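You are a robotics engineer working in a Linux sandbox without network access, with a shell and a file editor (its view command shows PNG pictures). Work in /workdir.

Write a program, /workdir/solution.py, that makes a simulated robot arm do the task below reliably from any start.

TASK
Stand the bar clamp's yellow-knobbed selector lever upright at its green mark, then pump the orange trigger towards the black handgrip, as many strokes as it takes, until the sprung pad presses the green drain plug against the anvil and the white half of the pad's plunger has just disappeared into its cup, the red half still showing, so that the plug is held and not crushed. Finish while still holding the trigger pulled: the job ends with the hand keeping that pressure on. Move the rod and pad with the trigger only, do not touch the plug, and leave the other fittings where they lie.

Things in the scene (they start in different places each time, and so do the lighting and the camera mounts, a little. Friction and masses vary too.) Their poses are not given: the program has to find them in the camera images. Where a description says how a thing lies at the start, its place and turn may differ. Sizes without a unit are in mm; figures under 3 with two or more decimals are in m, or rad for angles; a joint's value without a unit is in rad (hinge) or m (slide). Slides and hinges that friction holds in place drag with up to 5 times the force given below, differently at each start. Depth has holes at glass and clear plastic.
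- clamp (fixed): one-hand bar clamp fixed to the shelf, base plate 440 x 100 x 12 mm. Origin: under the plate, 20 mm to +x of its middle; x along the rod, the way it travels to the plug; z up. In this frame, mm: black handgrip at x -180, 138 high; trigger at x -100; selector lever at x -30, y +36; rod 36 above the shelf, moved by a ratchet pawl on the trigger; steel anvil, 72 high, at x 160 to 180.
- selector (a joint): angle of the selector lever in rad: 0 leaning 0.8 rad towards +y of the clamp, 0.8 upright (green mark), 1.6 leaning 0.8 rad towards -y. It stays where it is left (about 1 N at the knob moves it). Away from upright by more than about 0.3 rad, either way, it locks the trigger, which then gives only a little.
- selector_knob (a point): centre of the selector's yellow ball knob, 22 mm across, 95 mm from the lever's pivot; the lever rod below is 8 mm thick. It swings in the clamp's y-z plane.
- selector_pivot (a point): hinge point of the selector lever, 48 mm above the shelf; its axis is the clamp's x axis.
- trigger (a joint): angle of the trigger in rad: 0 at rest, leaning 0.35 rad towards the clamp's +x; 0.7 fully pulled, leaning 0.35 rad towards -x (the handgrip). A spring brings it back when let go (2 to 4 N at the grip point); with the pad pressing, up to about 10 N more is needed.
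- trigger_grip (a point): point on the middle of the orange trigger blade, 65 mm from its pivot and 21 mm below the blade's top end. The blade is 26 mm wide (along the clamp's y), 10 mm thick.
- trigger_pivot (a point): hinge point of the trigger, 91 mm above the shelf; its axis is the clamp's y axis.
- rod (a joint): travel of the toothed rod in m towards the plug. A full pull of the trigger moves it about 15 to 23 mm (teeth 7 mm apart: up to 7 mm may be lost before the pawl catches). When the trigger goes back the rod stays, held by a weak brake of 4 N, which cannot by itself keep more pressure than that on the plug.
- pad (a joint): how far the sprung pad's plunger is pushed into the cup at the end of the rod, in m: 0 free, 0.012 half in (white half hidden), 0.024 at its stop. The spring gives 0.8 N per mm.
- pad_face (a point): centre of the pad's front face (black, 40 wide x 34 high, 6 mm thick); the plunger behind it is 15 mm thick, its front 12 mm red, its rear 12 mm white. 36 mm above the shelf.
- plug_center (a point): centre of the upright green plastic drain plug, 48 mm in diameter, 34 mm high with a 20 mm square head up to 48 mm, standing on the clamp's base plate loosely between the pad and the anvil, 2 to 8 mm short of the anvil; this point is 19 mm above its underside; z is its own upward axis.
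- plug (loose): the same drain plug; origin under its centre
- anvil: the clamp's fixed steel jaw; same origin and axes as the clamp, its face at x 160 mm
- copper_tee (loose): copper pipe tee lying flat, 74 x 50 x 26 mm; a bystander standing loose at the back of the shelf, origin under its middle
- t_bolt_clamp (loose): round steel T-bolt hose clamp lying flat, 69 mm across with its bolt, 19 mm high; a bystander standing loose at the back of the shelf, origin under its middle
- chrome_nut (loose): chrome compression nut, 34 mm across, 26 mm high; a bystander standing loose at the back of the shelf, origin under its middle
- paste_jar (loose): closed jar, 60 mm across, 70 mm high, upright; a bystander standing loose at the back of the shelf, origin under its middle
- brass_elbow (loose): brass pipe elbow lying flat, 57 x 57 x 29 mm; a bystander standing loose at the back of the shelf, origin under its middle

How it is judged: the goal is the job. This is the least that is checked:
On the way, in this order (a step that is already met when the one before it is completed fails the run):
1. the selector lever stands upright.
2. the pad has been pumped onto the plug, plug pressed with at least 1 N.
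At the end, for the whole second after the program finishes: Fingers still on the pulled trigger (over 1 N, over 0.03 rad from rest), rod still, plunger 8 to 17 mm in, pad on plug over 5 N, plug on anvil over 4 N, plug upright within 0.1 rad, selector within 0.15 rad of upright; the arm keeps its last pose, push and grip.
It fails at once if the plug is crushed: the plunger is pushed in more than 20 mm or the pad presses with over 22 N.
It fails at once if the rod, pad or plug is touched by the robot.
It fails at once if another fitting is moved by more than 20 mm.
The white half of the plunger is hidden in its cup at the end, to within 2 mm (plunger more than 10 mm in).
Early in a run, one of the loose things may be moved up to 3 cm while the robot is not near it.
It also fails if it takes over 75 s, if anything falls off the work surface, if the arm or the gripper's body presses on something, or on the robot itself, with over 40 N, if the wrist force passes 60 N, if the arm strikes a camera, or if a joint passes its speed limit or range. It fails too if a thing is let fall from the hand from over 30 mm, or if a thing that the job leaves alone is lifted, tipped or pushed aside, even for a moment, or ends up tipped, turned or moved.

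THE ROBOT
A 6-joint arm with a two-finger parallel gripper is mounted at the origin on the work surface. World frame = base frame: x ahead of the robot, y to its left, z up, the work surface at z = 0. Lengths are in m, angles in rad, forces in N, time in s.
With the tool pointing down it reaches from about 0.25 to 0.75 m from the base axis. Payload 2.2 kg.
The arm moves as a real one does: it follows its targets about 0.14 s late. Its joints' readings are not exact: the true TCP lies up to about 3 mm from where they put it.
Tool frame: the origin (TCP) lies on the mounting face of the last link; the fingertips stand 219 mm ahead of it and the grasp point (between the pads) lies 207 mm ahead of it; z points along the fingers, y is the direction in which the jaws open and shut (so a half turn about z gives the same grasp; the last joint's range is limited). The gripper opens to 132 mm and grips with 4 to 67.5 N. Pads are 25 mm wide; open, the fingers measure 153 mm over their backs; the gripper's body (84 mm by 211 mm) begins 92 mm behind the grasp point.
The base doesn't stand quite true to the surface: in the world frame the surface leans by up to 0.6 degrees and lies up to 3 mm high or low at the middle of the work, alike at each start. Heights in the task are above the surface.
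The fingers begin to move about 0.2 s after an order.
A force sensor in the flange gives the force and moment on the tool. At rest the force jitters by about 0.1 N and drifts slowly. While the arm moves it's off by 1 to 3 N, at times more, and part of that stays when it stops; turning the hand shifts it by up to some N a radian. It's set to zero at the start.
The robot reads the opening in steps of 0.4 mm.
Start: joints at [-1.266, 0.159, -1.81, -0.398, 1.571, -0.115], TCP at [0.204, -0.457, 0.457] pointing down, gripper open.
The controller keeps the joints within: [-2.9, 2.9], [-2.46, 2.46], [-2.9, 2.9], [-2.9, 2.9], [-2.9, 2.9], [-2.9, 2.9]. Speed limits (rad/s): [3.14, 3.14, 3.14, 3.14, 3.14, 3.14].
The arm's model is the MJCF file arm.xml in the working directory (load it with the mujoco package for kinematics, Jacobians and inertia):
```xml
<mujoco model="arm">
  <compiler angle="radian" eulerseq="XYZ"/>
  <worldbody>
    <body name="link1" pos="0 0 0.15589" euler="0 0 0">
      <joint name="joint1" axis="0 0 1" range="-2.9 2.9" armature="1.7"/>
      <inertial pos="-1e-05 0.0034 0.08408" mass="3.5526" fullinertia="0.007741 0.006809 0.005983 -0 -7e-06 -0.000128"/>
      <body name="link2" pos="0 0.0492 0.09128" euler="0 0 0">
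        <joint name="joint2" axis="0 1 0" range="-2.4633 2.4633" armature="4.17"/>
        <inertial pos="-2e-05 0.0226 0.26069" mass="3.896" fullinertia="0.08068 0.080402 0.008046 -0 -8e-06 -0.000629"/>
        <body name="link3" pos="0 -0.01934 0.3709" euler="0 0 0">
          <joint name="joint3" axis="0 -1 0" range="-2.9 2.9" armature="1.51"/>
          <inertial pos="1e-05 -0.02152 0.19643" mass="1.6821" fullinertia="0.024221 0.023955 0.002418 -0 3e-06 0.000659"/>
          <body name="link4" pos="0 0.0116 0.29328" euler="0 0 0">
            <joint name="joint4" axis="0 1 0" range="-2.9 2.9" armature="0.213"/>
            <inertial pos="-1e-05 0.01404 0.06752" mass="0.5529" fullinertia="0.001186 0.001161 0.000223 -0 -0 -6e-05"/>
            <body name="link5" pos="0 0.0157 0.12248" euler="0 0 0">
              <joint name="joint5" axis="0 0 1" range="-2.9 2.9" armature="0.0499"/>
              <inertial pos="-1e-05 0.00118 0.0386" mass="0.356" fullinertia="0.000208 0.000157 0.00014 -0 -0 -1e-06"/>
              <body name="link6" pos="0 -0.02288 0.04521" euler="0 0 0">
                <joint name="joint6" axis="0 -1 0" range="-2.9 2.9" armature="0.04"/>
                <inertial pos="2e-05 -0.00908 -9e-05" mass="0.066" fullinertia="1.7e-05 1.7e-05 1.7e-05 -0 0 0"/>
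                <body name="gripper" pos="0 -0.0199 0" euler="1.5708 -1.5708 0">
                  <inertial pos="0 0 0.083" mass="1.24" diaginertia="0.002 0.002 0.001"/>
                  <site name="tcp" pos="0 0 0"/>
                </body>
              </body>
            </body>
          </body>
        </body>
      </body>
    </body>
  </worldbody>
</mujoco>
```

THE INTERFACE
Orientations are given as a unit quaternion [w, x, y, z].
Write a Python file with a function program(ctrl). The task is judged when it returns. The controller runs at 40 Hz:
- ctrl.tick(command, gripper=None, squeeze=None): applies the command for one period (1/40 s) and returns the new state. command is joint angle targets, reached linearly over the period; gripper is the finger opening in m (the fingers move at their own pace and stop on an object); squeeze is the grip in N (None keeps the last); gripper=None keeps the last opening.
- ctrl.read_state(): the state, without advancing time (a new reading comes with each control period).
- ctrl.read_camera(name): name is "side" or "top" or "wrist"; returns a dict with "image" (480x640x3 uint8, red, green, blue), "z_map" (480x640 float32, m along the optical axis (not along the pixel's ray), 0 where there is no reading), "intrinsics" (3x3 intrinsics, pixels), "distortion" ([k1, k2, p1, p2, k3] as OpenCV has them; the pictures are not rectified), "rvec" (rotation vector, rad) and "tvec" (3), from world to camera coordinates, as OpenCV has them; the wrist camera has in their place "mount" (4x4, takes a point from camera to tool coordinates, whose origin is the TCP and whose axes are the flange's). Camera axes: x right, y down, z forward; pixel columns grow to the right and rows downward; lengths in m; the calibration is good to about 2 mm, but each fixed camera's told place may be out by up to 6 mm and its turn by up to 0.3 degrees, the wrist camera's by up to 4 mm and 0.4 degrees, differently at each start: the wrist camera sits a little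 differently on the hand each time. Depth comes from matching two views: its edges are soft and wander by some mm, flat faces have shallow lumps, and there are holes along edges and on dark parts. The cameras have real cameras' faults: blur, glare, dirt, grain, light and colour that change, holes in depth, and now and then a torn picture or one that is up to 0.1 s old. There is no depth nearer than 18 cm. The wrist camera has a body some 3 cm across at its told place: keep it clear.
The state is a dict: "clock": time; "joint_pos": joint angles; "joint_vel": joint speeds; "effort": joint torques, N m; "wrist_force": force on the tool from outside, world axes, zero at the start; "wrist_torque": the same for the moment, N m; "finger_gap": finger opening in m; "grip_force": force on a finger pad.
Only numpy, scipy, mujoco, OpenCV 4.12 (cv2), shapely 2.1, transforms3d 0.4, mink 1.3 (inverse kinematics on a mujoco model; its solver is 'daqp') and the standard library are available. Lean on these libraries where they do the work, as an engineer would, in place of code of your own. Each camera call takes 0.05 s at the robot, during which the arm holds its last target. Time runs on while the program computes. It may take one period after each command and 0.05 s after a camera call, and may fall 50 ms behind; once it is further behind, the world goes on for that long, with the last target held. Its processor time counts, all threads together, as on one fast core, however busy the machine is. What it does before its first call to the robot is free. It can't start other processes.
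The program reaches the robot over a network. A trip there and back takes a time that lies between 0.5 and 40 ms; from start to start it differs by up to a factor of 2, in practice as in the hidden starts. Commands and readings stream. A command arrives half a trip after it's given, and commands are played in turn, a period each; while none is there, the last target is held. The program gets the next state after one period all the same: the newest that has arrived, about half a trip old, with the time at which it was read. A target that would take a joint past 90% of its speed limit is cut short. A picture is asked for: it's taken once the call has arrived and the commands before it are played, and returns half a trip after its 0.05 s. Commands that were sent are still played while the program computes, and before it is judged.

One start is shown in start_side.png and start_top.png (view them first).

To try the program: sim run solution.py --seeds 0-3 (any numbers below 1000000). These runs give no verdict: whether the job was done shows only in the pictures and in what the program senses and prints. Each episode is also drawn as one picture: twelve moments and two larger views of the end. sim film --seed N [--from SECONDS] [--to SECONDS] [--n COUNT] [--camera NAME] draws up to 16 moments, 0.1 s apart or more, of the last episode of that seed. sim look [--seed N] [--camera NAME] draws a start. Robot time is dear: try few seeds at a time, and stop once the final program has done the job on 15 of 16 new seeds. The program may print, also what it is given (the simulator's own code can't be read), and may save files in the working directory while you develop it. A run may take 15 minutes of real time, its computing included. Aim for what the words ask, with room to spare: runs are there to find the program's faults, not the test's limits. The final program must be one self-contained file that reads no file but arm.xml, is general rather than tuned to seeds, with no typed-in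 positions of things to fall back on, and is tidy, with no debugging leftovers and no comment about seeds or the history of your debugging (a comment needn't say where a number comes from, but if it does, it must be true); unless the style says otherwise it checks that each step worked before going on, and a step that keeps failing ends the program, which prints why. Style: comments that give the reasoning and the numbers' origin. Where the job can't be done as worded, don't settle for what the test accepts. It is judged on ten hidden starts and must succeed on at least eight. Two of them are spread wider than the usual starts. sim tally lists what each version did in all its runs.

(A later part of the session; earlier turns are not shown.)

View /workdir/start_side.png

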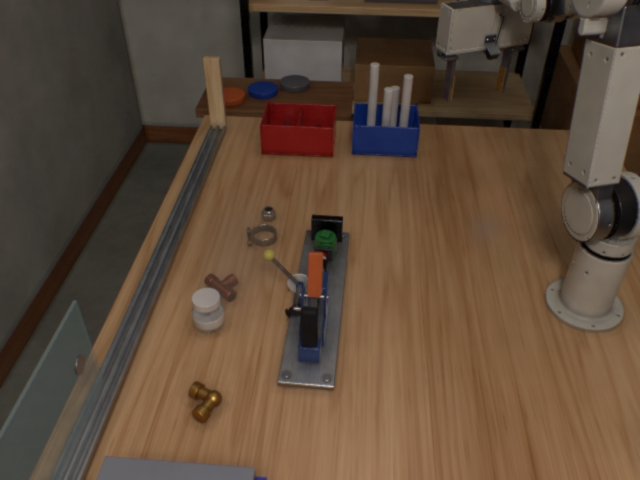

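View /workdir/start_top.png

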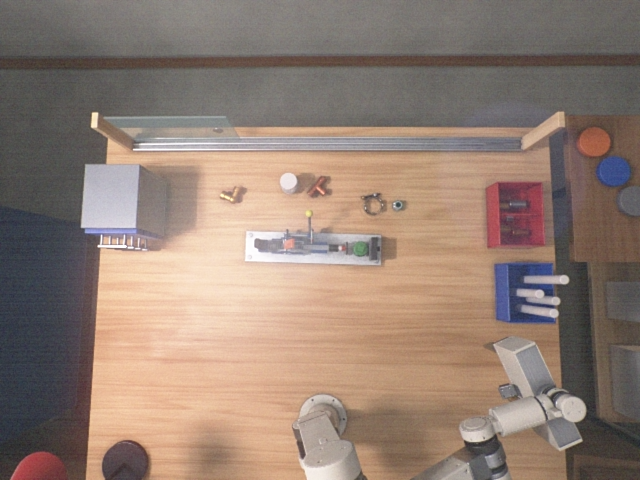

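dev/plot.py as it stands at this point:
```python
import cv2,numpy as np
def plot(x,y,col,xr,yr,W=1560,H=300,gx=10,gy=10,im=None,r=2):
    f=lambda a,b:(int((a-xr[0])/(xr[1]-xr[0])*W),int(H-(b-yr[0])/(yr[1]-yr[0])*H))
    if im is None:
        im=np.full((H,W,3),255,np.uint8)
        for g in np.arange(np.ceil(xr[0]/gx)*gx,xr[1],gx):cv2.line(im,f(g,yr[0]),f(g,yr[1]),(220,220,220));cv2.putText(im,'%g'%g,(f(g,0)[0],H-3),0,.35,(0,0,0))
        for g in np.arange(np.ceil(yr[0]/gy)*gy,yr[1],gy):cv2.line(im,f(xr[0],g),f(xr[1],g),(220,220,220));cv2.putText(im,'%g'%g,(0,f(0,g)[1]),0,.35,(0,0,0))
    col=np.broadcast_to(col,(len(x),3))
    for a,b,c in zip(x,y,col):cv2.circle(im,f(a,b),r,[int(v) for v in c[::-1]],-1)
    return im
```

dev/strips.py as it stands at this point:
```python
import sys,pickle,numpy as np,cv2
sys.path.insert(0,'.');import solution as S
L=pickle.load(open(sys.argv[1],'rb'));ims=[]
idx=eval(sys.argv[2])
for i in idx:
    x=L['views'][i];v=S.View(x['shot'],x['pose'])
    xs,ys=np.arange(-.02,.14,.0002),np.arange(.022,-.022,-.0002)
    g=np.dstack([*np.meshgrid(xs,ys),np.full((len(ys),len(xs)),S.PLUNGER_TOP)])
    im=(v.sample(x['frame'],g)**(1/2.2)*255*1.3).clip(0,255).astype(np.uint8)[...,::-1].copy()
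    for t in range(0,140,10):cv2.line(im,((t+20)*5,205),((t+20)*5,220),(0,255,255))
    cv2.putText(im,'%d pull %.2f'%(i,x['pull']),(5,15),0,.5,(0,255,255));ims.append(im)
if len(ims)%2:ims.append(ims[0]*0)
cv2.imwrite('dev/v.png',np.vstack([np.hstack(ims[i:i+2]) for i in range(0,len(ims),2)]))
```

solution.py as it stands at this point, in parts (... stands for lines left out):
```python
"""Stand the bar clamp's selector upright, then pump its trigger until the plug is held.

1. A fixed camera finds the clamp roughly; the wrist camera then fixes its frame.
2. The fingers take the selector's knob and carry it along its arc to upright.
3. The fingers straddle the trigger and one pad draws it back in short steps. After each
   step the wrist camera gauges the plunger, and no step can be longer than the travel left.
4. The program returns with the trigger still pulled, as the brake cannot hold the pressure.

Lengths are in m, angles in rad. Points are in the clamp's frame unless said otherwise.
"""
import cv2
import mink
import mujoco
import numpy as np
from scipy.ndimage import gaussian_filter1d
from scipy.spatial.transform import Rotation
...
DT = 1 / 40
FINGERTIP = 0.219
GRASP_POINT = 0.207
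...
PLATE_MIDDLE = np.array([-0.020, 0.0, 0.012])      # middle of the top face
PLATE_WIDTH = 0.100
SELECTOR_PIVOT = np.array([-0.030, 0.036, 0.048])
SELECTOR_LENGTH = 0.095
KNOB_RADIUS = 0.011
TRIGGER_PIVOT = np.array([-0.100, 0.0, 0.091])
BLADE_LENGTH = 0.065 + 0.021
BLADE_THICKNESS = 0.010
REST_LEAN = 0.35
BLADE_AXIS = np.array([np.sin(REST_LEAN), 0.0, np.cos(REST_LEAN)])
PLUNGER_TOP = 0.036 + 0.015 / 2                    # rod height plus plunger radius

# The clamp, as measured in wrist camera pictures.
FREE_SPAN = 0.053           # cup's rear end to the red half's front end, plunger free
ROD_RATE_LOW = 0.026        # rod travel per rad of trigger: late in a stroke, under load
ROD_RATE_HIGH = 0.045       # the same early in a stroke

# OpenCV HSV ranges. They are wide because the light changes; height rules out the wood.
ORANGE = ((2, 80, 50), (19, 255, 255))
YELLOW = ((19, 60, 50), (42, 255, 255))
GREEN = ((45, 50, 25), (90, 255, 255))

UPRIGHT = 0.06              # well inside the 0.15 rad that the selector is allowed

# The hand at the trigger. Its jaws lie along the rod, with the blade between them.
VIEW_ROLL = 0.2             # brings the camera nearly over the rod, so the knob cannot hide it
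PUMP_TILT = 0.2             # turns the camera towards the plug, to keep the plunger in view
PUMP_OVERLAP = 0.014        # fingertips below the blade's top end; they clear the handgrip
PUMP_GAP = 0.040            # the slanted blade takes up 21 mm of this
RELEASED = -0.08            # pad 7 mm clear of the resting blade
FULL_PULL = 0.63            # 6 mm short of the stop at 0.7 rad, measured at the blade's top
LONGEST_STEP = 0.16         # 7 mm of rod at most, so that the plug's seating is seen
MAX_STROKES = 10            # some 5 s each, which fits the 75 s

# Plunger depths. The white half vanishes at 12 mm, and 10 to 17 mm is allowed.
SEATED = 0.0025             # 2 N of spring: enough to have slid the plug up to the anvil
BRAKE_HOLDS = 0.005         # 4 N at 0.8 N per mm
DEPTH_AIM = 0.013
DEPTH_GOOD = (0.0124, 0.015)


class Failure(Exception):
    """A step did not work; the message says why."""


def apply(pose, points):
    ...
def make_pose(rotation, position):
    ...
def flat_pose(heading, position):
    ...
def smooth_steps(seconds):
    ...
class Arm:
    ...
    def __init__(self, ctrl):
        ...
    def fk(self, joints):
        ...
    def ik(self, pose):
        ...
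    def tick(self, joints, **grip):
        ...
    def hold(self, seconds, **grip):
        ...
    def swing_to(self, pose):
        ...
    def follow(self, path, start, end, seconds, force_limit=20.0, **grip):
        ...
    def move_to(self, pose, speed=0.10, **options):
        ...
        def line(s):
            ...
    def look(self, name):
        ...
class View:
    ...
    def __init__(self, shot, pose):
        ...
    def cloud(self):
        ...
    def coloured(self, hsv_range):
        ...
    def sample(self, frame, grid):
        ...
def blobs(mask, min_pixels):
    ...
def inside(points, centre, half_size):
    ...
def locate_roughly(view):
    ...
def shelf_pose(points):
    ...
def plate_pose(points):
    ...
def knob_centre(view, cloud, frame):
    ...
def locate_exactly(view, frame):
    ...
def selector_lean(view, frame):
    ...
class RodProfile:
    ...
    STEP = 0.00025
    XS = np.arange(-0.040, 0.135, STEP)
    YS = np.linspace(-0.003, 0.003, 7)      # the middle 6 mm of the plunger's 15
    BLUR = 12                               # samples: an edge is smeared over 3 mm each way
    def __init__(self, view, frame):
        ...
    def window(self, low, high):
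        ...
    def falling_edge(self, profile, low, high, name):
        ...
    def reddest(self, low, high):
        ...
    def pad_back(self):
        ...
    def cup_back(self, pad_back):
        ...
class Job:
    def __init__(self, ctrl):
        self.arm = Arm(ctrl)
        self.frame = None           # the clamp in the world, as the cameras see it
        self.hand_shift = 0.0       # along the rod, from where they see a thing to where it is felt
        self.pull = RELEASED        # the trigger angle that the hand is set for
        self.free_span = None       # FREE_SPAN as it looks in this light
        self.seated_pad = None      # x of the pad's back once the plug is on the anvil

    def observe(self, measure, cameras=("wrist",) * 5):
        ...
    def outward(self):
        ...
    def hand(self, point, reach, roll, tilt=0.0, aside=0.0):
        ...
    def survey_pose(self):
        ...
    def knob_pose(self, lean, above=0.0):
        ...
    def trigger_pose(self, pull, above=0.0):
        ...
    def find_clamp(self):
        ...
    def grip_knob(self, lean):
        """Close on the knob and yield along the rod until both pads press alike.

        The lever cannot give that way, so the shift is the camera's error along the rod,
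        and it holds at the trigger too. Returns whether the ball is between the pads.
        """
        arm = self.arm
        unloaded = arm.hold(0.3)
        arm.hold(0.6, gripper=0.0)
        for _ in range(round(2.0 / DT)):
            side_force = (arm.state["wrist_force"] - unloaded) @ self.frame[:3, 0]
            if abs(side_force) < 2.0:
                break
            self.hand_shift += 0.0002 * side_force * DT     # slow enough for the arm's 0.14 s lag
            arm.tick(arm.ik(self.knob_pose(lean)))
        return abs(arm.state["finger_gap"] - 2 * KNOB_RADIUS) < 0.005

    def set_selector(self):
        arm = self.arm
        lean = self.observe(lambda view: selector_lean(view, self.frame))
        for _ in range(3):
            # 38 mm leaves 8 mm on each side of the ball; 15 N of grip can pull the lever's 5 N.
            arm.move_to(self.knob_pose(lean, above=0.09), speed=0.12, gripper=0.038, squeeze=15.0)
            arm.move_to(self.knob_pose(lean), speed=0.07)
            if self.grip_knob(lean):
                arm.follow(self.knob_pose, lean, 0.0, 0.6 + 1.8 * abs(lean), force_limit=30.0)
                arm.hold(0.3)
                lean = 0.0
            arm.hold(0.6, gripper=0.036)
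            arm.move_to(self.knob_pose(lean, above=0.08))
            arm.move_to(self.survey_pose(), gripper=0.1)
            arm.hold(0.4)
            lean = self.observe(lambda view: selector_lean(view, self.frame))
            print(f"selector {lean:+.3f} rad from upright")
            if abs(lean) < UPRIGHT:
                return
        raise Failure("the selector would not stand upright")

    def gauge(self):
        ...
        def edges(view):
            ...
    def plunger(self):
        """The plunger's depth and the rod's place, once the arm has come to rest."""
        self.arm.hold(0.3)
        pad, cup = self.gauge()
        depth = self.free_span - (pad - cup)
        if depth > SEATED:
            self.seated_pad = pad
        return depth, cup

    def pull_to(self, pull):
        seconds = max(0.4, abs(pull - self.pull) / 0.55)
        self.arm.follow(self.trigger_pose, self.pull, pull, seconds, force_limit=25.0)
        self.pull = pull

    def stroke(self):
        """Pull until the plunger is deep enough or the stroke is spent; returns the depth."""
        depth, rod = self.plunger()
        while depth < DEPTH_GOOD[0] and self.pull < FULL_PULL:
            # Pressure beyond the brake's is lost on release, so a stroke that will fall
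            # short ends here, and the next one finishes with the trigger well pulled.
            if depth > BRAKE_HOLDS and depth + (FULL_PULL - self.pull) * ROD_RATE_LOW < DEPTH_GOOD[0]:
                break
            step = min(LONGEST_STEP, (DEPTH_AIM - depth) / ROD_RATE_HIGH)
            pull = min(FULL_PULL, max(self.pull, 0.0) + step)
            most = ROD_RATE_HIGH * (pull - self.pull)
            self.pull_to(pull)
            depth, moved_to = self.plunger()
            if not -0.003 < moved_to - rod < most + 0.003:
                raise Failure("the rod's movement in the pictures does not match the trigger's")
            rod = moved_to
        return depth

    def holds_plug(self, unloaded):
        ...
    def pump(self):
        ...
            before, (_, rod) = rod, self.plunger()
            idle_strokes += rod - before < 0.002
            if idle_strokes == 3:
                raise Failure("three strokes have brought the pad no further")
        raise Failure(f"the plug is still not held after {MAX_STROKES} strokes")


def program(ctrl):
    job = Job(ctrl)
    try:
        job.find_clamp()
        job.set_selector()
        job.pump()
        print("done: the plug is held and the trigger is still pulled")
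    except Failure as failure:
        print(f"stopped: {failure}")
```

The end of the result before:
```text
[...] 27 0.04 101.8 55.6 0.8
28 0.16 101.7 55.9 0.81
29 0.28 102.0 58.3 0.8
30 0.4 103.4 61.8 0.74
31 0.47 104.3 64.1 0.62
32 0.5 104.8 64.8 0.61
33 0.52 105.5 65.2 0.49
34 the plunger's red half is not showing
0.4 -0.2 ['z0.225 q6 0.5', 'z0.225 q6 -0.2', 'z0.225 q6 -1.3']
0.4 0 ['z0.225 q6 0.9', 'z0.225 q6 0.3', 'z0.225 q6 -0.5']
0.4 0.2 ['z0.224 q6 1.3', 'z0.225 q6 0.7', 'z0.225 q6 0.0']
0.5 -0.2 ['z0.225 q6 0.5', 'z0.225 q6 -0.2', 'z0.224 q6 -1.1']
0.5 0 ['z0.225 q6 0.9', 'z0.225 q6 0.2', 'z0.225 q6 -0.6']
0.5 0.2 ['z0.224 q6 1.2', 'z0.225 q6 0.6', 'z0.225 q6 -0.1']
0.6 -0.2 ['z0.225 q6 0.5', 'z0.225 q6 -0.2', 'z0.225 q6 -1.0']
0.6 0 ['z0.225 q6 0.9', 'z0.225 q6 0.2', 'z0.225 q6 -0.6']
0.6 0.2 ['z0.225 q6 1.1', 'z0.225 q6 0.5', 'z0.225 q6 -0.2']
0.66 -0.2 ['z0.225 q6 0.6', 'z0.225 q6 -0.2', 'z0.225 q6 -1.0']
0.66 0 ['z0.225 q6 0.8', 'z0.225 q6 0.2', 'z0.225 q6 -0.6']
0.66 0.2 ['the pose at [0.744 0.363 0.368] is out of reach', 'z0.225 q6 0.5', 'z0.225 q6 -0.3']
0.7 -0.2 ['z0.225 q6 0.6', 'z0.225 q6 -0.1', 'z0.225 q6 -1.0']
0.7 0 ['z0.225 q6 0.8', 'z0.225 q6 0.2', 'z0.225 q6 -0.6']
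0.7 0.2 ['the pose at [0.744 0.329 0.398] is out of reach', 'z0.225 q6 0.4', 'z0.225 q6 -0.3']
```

```bash
cd /workdir; sim run dev/rec.py --seeds 0-3
```

```text
seed 0: ran (39.23 s, 0.55 s of it while the program computed)
  peaks (forces smoothed over 0.04 s; joint_speed as a share of its limit): {'wrist_N': 14.66, 'joint_speed': 0.36}
  printed:
    lean 0.47 shift 2.6 gap 20.9 t 7.4 True
    selector +0.038 rad from upright
    plunger 13.0 mm in, trigger at 0.48 rad with 11.4 N
    done: the plug is held and the trigger is still pulled
    -0.08:11.1/-0.1/0.0 0.16:13.3/0.3/3.0 0.32:19.3/-0.2/3.4 0.48:24.6/-0.1/3.6 0.63:28.5/-0.4/3.2 -0.08:30.2/0.1/0.0 -0.08:30.2/0.1/0.0 0.16:29.6/-0.1/0.7 0.32:33.3/0.0/3.1 0.48:38.5/-0.3/3.3 0.63:42.4/-0.7/3.1 -0.08:44.1/0.1/0.0 -0.08:44.1/0.1/0.0 0.16:43.5/-0.1/0.6 0.32:46.9/-0.3/3.1 0.48:51.9/-0.2/3.4 0.63:55.7/3.8/3.7 -0.08:57.1/5.2/0.0 -0.08:57.1/5.2/0.0 0.16:56.7/4.8/0.7 0.32:59.9/8.0/4.3 0.43:63.4/11.5/5.0 0.46:64.1/12.2/5.3 0.48:64.8/12.9/5.4 0.48:64.9/13.0/5.3
    origin [ 0.473 -0.162  0.   ] yaw -93.0 free 0.05226800999431692 seated 0.10416825127968934
    /workdir/dev/log_217961024915.pkl
seed 1: ran (39.18 s, 0.26 s of it while the program computed)
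  peaks (forces smoothed over 0.04 s; joint_speed as a share of its limit): {'wrist_N': 15.67, 'joint_speed': 0.37}
  printed:
    lean 0.69 shift 4.9 gap 21.3 t 7.7 True
    selector +0.058 rad from upright
    plunger 13.0 mm in, trigger at 0.49 rad with 9.3 N
    done: the plug is held and the trigger is still pulled
    -0.08:16.2/0.1/0.0 0.16:18.7/-0.8/2.1 0.32:25.1/-1.0/2.2 0.48:30.3/-1.0/2.4 0.63:34.1/-1.5/2.5 -0.08:35.6/-0.4/0.0 -0.08:35.5/-0.4/0.0 0.16:35.1/-0.8/0.6 0.32:38.6/-0.7/2.5 0.48:43.9/-0.8/2.6 0.63:48.0/-1.2/2.6 -0.08:49.1/-1.3/0.0 -0.08:49.1/-1.2/0.0 0.16:48.6/-0.8/0.6 0.32:52.3/1.6/2.9 0.48:57.0/6.4/3.6 -0.08:57.7/7.2/0.0 -0.08:57.6/7.1/0.0 0.13:57.6/7.1/0.6 0.26:57.4/6.9/2.5 0.40:60.9/10.4/4.2 0.46:62.7/12.1/4.4 0.48:62.9/12.3/4.7 0.49:63.4/12.9/4.5 0.49:63.5/13.0/4.5
    origin [ 0.604 -0.06   0.001] yaw -74.0 free 0.051832978707881935 seated 0.10235788477864238
    /workdir/dev/log_217964135992.pkl
seed 2: ran (39.97 s, 0.21 s of it while the program computed)
  peaks (forces smoothed over 0.04 s; joint_speed as a share of its limit): {'wrist_N': 16.26, 'joint_speed': 0.37}
  printed:
    lean 0.48 shift 0.0 gap 20.9 t 5.7 True
    selector +0.026 rad from upright
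    plunger 12.9 mm in, trigger at 0.27 rad with 12.3 N
    done: the plug is held and the trigger is still pulled
    -0.08:3.2/-0.1/0.0 0.16:6.5/-0.3/3.0 0.32:12.3/-0.7/3.2 0.48:17.2/-1.4/3.3 0.63:21.3/-1.3/3.2 -0.08:22.1/-0.7/0.0 -0.08:22.2/-0.7/0.0 0.16:22.1/-0.9/0.7 0.32:26.6/-0.7/2.9 0.48:31.6/-1.1/3.0 0.63:35.6/-1.1/3.1 -0.08:36.0/-1.0/0.0 -0.08:36.1/-0.9/0.0 0.16:36.1/-0.8/0.7 0.32:40.3/-1.0/2.9 0.48:45.8/-1.0/3.0 0.63:49.7/-0.9/3.1 -0.08:50.1/-0.7/0.0 -0.08:50.1/-0.8/0.0 0.16:50.0/-0.9/0.7 0.32:53.9/2.0/3.3 0.48:59.2/7.1/4.1 -0.08:59.4/7.3/0.0 -0.08:59.5/7.4/0.0 0.12:59.4/7.3/3.9 0.25:64.0/11.9/4.9 0.27:64.9/12.8/5.1 0.27:65.0/12.9/5.0
    origin [ 0.514  0.038 -0.001] yaw -69.0 free 0.052873635457194285 seated 0.10496524956694403
    /workdir/dev/log_217967123126.pkl
seed 3: ran (43.47 s, 0.23 s of it while the program computed)
  peaks (forces smoothed over 0.04 s; joint_speed as a share of its limit): {'wrist_N': 14.15, 'joint_speed': 0.36}
  printed:
    lean 0.55 shift 2.8 gap 20.9 t 7.4 True
    selector +0.040 rad from upright
    plunger 12.6 mm in, trigger at 0.46 rad with 11.7 N
    done: the plug is held and the trigger is still pulled
    -0.08:2.8/-0.1/0.0 0.16:4.3/-0.1/3.2 0.32:11.1/0.2/3.5 0.48:16.6/0.2/3.7 0.63:21.2/0.3/3.4 -0.08:22.1/0.5/0.0 -0.08:22.1/0.5/0.0 0.16:21.6/0.2/0.7 0.32:25.6/0.6/3.0 0.48:30.6/0.2/3.2 0.63:34.9/0.3/3.3 -0.08:35.7/0.3/0.0 -0.08:35.7/0.2/0.0 0.16:35.3/0.3/0.7 0.32:39.3/0.2/3.0 0.48:44.5/0.1/3.2 0.63:48.7/-0.0/3.3 -0.08:49.7/0.3/0.0 -0.08:49.7/0.3/0.0 0.16:49.2/0.2/0.7 0.32:53.0/2.0/3.2 0.48:57.8/6.8/4.1 -0.08:58.6/7.6/0.0 -0.08:58.6/7.6/0.0 0.12:58.2/7.2/0.6 0.25:58.2/7.2/2.3 0.38:61.4/10.4/4.4 0.44:63.1/12.1/4.8 0.46:63.7/12.7/5.1 0.46:63.6/12.6/5.1
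    origin [ 0.521 -0.116  0.002] yaw -79.0 free 0.05275332832176623 seated 0.10377046867000483
    /workdir/dev/log_217970923542.pkl
seed 0 drawn, picture: /workdir/pics/film_8_0.png
seed 1 drawn, picture: /workdir/pics/film_8_1.png
seed 2 drawn, picture: /workdir/pics/film_8_2.png
seed 3 drawn, picture: /workdir/pics/film_8_3.png
4 run
```

```bash
cd /workdir; python - <<'E'
s=open('solution.py').read()
def rep(a,b):
    global s
    assert s.count(a)==1,a
    s=s.replace(a,b)
rep("""UPRIGHT = 0.06              # well inside the 0.15 rad that the selector is allowed
""","""UPRIGHT = 0.06              # well inside the 0.15 rad that the selector is allowed
LEVER_LAG = 0.035           # measured: arm and pads give, so the lever trails the hand
""")
rep("""                arm.follow(self.knob_pose, lean, 0.0, 0.6 + 1.8 * abs(lean), force_limit=30.0)
                arm.hold(0.3)
                lean = 0.0
""","""                end = -np.sign(lean) * LEVER_LAG
                arm.follow(self.knob_pose, lean, end, 0.6 + 1.8 * abs(lean), force_limit=30.0)
                arm.hold(0.3)
                lean = end
""")
rep("0.0002 * side_force","0.0004 * side_force")
rep("""PLUNGER_TOP = 0.036 + 0.015 / 2                    # rod height plus plunger radius
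""","""PLUNGER_TOP = 0.036 + 0.015 / 2                    # rod height plus plunger radius
# Behind this x the pad's back cannot be pressed: anvil, less plug, play, pad and a margin.
PAD_SURELY_FREE = 0.160 - 0.048 - 0.008 - 0.006 - 0.006
""")
rep("ROD_RATE_LOW = 0.026","ROD_RATE_LOW = 0.025")
rep("""LONGEST_STEP = 0.16         # 7 mm of rod at most, so that the plug's seating is seen
""","""LONGEST_STEP = 0.16         # 7 mm of rod at most, so that the plug's seating is seen
SHORTEST_STEP = 0.025       # about 1 mm of rod at most
CLEARLY_PULLED = 0.10       # three times the 0.03 rad asked for
""")
rep("""DEPTH_AIM = 0.013
DEPTH_GOOD = (0.0124, 0.015)""","""DEPTH_AIM = 0.013
DEPTH_GOOD = (0.0122, 0.0155)""")
rep("""        self.free_span = None       # FREE_SPAN as it looks in this light
""","""        self.free_spans = []        # FREE_SPAN as it looks in this light, the latest last
""")
rep("""        depth = self.free_span - (pad - cup)
""","""        if pad < PAD_SURELY_FREE or not self.free_spans:
            if abs(pad - cup - FREE_SPAN) > 0.003:
                raise Failure(f"cup and free plunger measure {1000 * (pad - cup):.0f} mm")
            self.free_spans.append(pad - cup)
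        # The shading changes along the rod, so the readings nearest the plug are the best zero.
        depth = np.median(self.free_spans[-5:]) - (pad - cup)
""")
a=s.index("    def stroke(self):");b=s.index("def program(ctrl)")
s=s[:a]+'''    def stroke(self, depth, rod):
        """Pull from rest; returns whether the trigger is now holding the plunger deep enough."""
        may_cut_short = self.seated_pad is None
        rearmost = rod
        while self.pull < FULL_PULL:
            step = np.clip((DEPTH_AIM - depth) / ROD_RATE_HIGH, SHORTEST_STEP, LONGEST_STEP)
            pull = min(FULL_PULL, max(self.pull, 0.0) + step)
            most = ROD_RATE_HIGH * (pull - self.pull)
            self.pull_to(pull)
            before, (depth, rod) = rod, self.plunger()
            if not -0.003 < rod - before < most + 0.003:
                raise Failure("the rod's movement in the pictures does not match the trigger's")
            # Only a rod that has moved in this stroke shows that the pawl carries the load.
            rearmost = min(rearmost, rod)
            if depth >= DEPTH_GOOD[0] and rod - rearmost > 0.001 and pull >= CLEARLY_PULLED:
                return True
            # Pressure beyond the brake's is lost on release, so the stroke that seats the plug
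            # ends early if it will fall short. The next one then finishes well pulled.
            within_reach = depth + (FULL_PULL - pull) * ROD_RATE_LOW
            if may_cut_short and depth > BRAKE_HOLDS and within_reach < DEPTH_GOOD[0]:
                break
        return False

    def holds_plug(self, unloaded):
        """After a second's rest: depth right, red showing, and the finger bearing on the trigger."""
        push = (self.arm.hold(1.0) - unloaded) @ self.frame[:3, 0]
        depth, _ = self.plunger()
        print(f"plunger {1000 * depth:.1f} mm in, trigger at {self.pull:.2f} rad with {push:.1f} N")
        # The depth gets 1 mm of grace for the gauge's noise; the push must exceed the sensor's 3 N.
        if not DEPTH_GOOD[0] - 0.001 < depth < DEPTH_GOOD[1] or push < 3.0:
            return False
        self.observe(lambda view: RodProfile(view, self.frame).reddest(self.seated_pad - 0.012, self.seated_pad))
        return True

    def pump(self):
        arm = self.arm
        # A firm squeeze setting keeps the trigger from forcing the open jaws wider.
        arm.move_to(self.trigger_pose(RELEASED, above=0.04), gripper=PUMP_GAP, squeeze=60.0)
        arm.hold(0.3)
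        arm.move_to(self.trigger_pose(RELEASED), speed=0.05, force_limit=10.0)
        unloaded = arm.hold(0.4)
        depth, rod = self.plunger()

        idle_strokes = 0
        for _ in range(MAX_STROKES):
            if self.stroke(depth, rod) and self.holds_plug(unloaded):
                return
            self.pull_to(RELEASED)
            before, (depth, rod) = rod, self.plunger()
            if depth > DEPTH_GOOD[1]:
                raise Failure("the plunger is too deep and the brake will not let it back")
            idle_strokes += rod - before < 0.002
            if idle_strokes == 3:
                raise Failure("three strokes have brought the pad no further")
        raise Failure(f"the plug is still not held after {MAX_STROKES} strokes")


'''+s[b:]
open('solution.py','w').write(s)
E
sed -i "s/'free',j.free_span,/'free',np.round(np.array(j.free_spans)*1e3,1),/" dev/mk.sh; dev/mk.sh
cp dev/rec.py dev/chk.py; cat >> dev/chk.py <<'E'
def program(ctrl):
    _program(ctrl); j=JOB[0]; a=j.arm
    j.pull_to(RELEASED); j.plunger(); print(' '.join(TR))
    a.move_to(j.trigger_pose(RELEASED,above=.06))
    a.move_to(j.hand(np.array([.105,0,.17]),FINGERTIP,.4*j.outward)@np.eye(4) if 0 else j.hand(np.array([.105,-.01,.215]),FINGERTIP,.3*j.outward),gripper=.12)
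    a.move_to(j.hand(np.array([.105,-.01,.13]),FINGERTIP,.3*j.outward)); a.hold(.6)
    v=_look(a,'wrist'); pickle.dump((v.image,v.intrinsics,v.distortion,v.pose,j.frame),open('/workdir/dev/over_%d.pkl'%(time.time_ns()//1000%10**12),'wb'))
E
sim run dev/chk.py --seeds 4-5
cat > dev/over.py <<'E'
import sys;sys.path.insert(0,'.')
import pickle,glob,cv2,numpy as np,solution as S
from plot import plot
ims=[]
for f in sorted(glob.glob('dev/over_*.pkl')):
    im,K,D,P,F=pickle.load(open(f,'rb'));v=S.View(dict(image=im,z_map=None,intrinsics=K,distortion=D),P)
    print(S.apply(np.linalg.inv(F),P[:3,3]))
    xs,ys=np.arange(.04,.144,.0001/1.5),np.arange(.012,-.012,-.0001/1.5)
    g=np.dstack([*np.meshgrid(xs,ys),np.full((len(ys),len(xs)),S.PLUNGER_TOP)]);st=v.sample(F,g)
    ims.append((st**(1/2.2)*255).astype(np.uint8)[:,:1560,::-1]);pr=st[150:210].mean(0);p=None
    for k in range(3):p=plot(xs*1e3,pr[:,k]*100,np.eye(3)[k]*220,(40,144),(0,pr.max()*110),gx=2,gy=10,im=p,r=1)
    ims.append(p)
cv2.imwrite('dev/v.png',np.vstack(ims))
E
python dev/over.py
```

View /workdir/dev/v.png

```text
seed 4: ran (41.64 s, 0.28 s of it while the program computed)
  peaks (forces smoothed over 0.04 s; joint_speed as a share of its limit): {'wrist_N': 15.1, 'joint_speed': 0.36}
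  printed:
    lean 0.51 shift 5.2 gap 20.9 t 7.5 True
    selector -0.003 rad from upright
    plunger 12.7 mm in, trigger at 0.48 rad with 11.1 N
    done: the plug is held and the trigger is still pulled
    -0.08:16.4/0.0/0.0 0.16:17.6/0.0/3.1 0.32:24.9/0.1/3.6 0.48:30.5/-0.1/2.9 0.63:35.3/0.1/3.2 -0.08:35.6/0.2/0.0 0.16:35.3/-0.5/0.6 0.32:39.2/-0.3/2.8 0.48:45.0/-0.1/2.9 0.63:49.6/0.1/3.3 -0.08:49.7/-0.1/0.0 0.16:49.6/-0.2/0.6 0.32:53.1/1.1/3.0 0.48:58.1/5.8/3.7 -0.08:58.3/6.0/0.0 0.16:58.4/6.1/0.6 0.31:59.1/6.8/3.9 0.45:63.6/11.3/4.4 0.48:65.0/12.7/4.9 0.48:65.0/12.7/4.9 -0.08:65.1/12.8/0.0
seed 5: ran (34.0 s, 0.12 s of it while the program computed)
  peaks (forces smoothed over 0.04 s; joint_speed as a share of its limit): {'wrist_N': 13.4, 'joint_speed': 0.37}
  printed:
    lean 0.79 shift 0.0 gap 20.9 t 5.7 True
    selector +0.008 rad from upright
    plunger 13.1 mm in, trigger at 0.28 rad with 12.7 N
    done: the plug is held and the trigger is still pulled
    -0.08:30.6/0.0/0.0 0.16:34.1/-0.5/3.0 0.32:40.9/-0.4/3.5 0.48:46.2/-0.1/2.9 0.63:50.6/0.1/3.4 -0.08:50.8/0.0/0.0 0.16:50.9/-0.0/0.7 0.32:54.6/2.0/3.2 0.48:59.9/7.1/3.9 -0.08:60.2/7.3/0.0 0.13:59.9/7.1/3.8 0.26:64.7/11.8/5.5 0.28:65.9/13.1/5.6 0.28:65.9/13.1/5.6 -0.08:65.9/13.1/0.0
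seed 4 drawn, picture: /workdir/pics/film_10_4.png
seed 5 drawn, picture: /workdir/pics/film_10_5.png
2 run
[0.09014334 0.01099498 0.34657608]
[0.095303   0.01097885 0.34660029]
```

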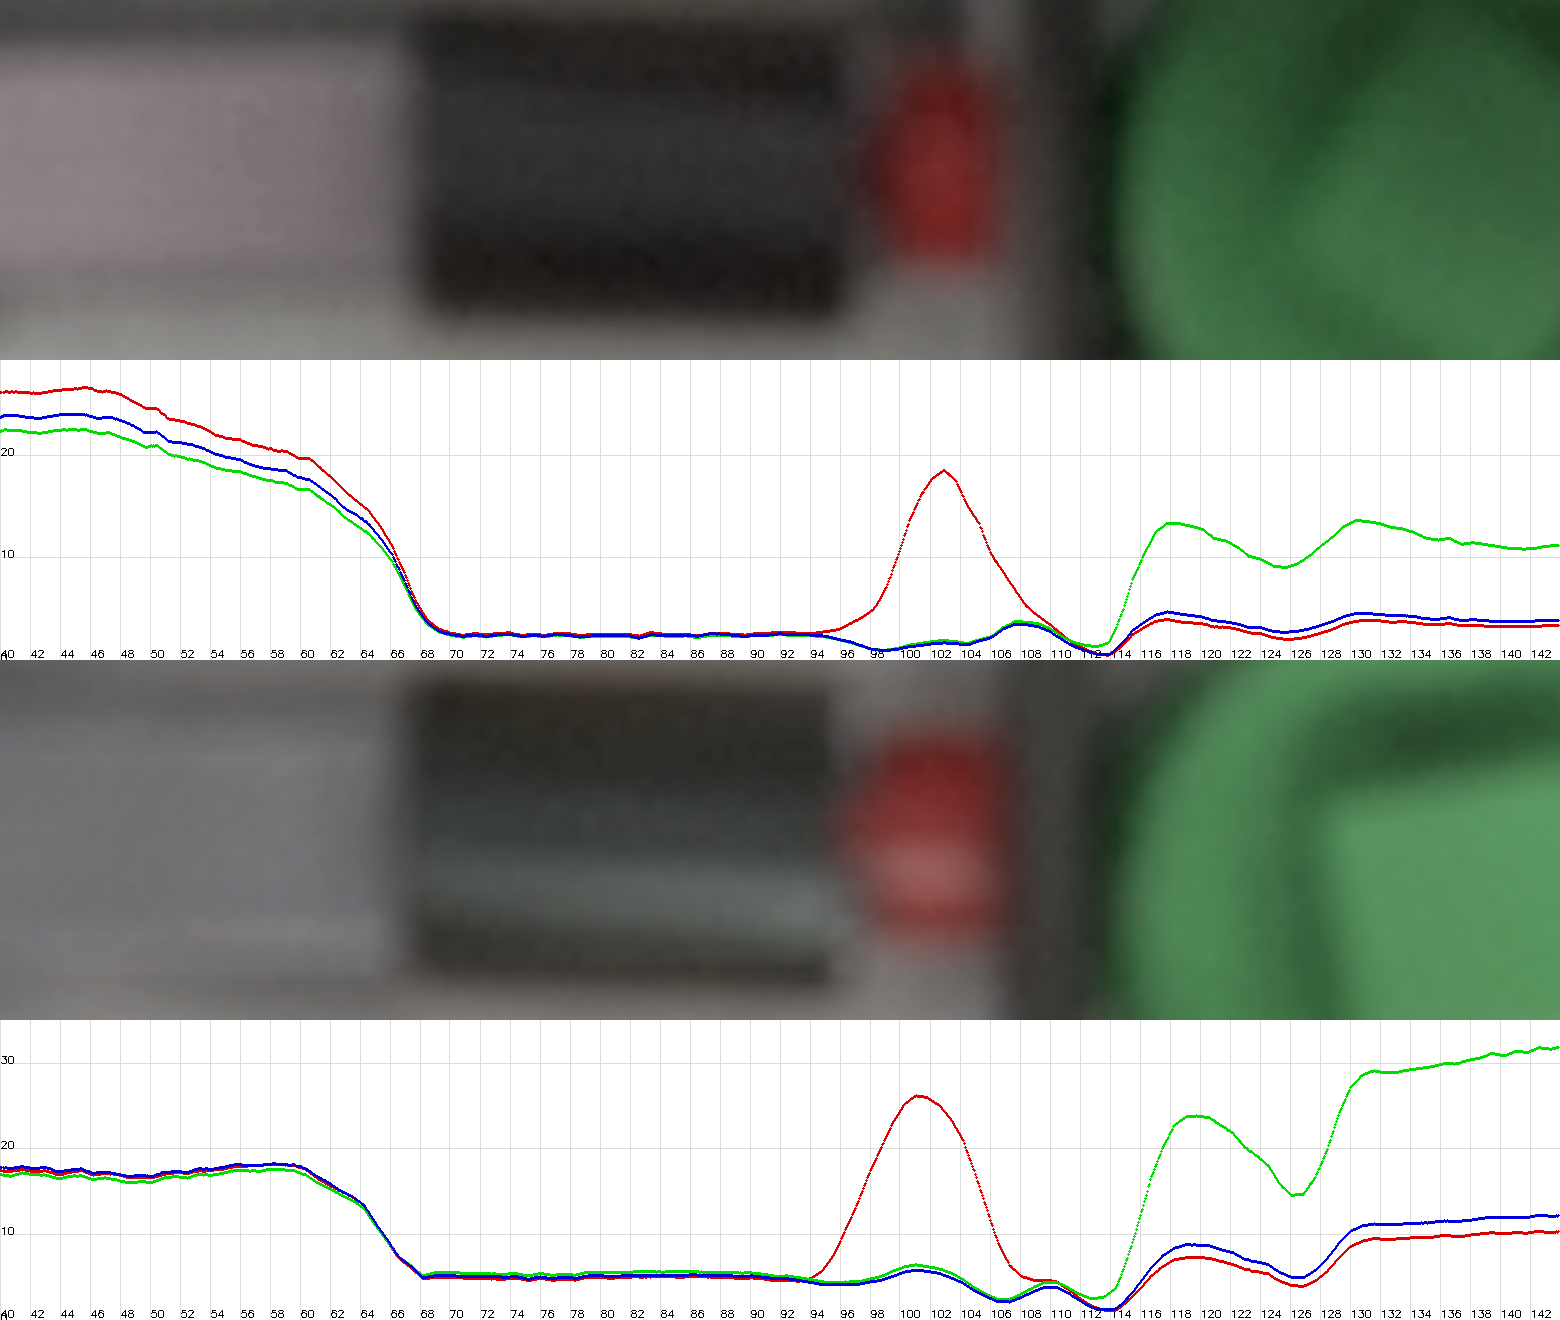

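```bash
cd /workdir; python - <<'E'
s=open('solution.py').read()
def rep(a,b):
    global s
    assert s.count(a)==1,a
    s=s.replace(a,b)
rep("4. The program returns with the trigger still pulled, as the brake cannot hold the pressure.","4. The program returns with the trigger still pulled, so that the hand keeps the pressure on.")
rep("""        if pad < PAD_SURELY_FREE or not self.free_spans:
            if abs(pad - cup - FREE_SPAN) > 0.003:
                raise Failure(f"cup and free plunger measure {1000 * (pad - cup):.0f} mm")
            self.free_spans.append(pad - cup)
""","""        if not self.free_spans and abs(pad - cup - FREE_SPAN) > 0.003:
            raise Failure(f"cup and free plunger measure {1000 * (pad - cup):.0f} mm")
        if not self.free_spans or pad < PAD_SURELY_FREE:
            self.free_spans.append(pad - cup)
""")
rep("and no step can be longer than the travel left.","and the steps shrink with the travel left.")
open('solution.py','w').write(s)
E
sed -i 's/np.arange(-.02,.14,.0002)/np.arange(-.04,.12,.0002)/; s/(t+20)/(t+40)/g' dev/strips.py
python dev/strips.py dev/log_217970923542.pkl "[4,5,6,7,8,9,-2,-1]"
```

View /workdir/dev/v.png

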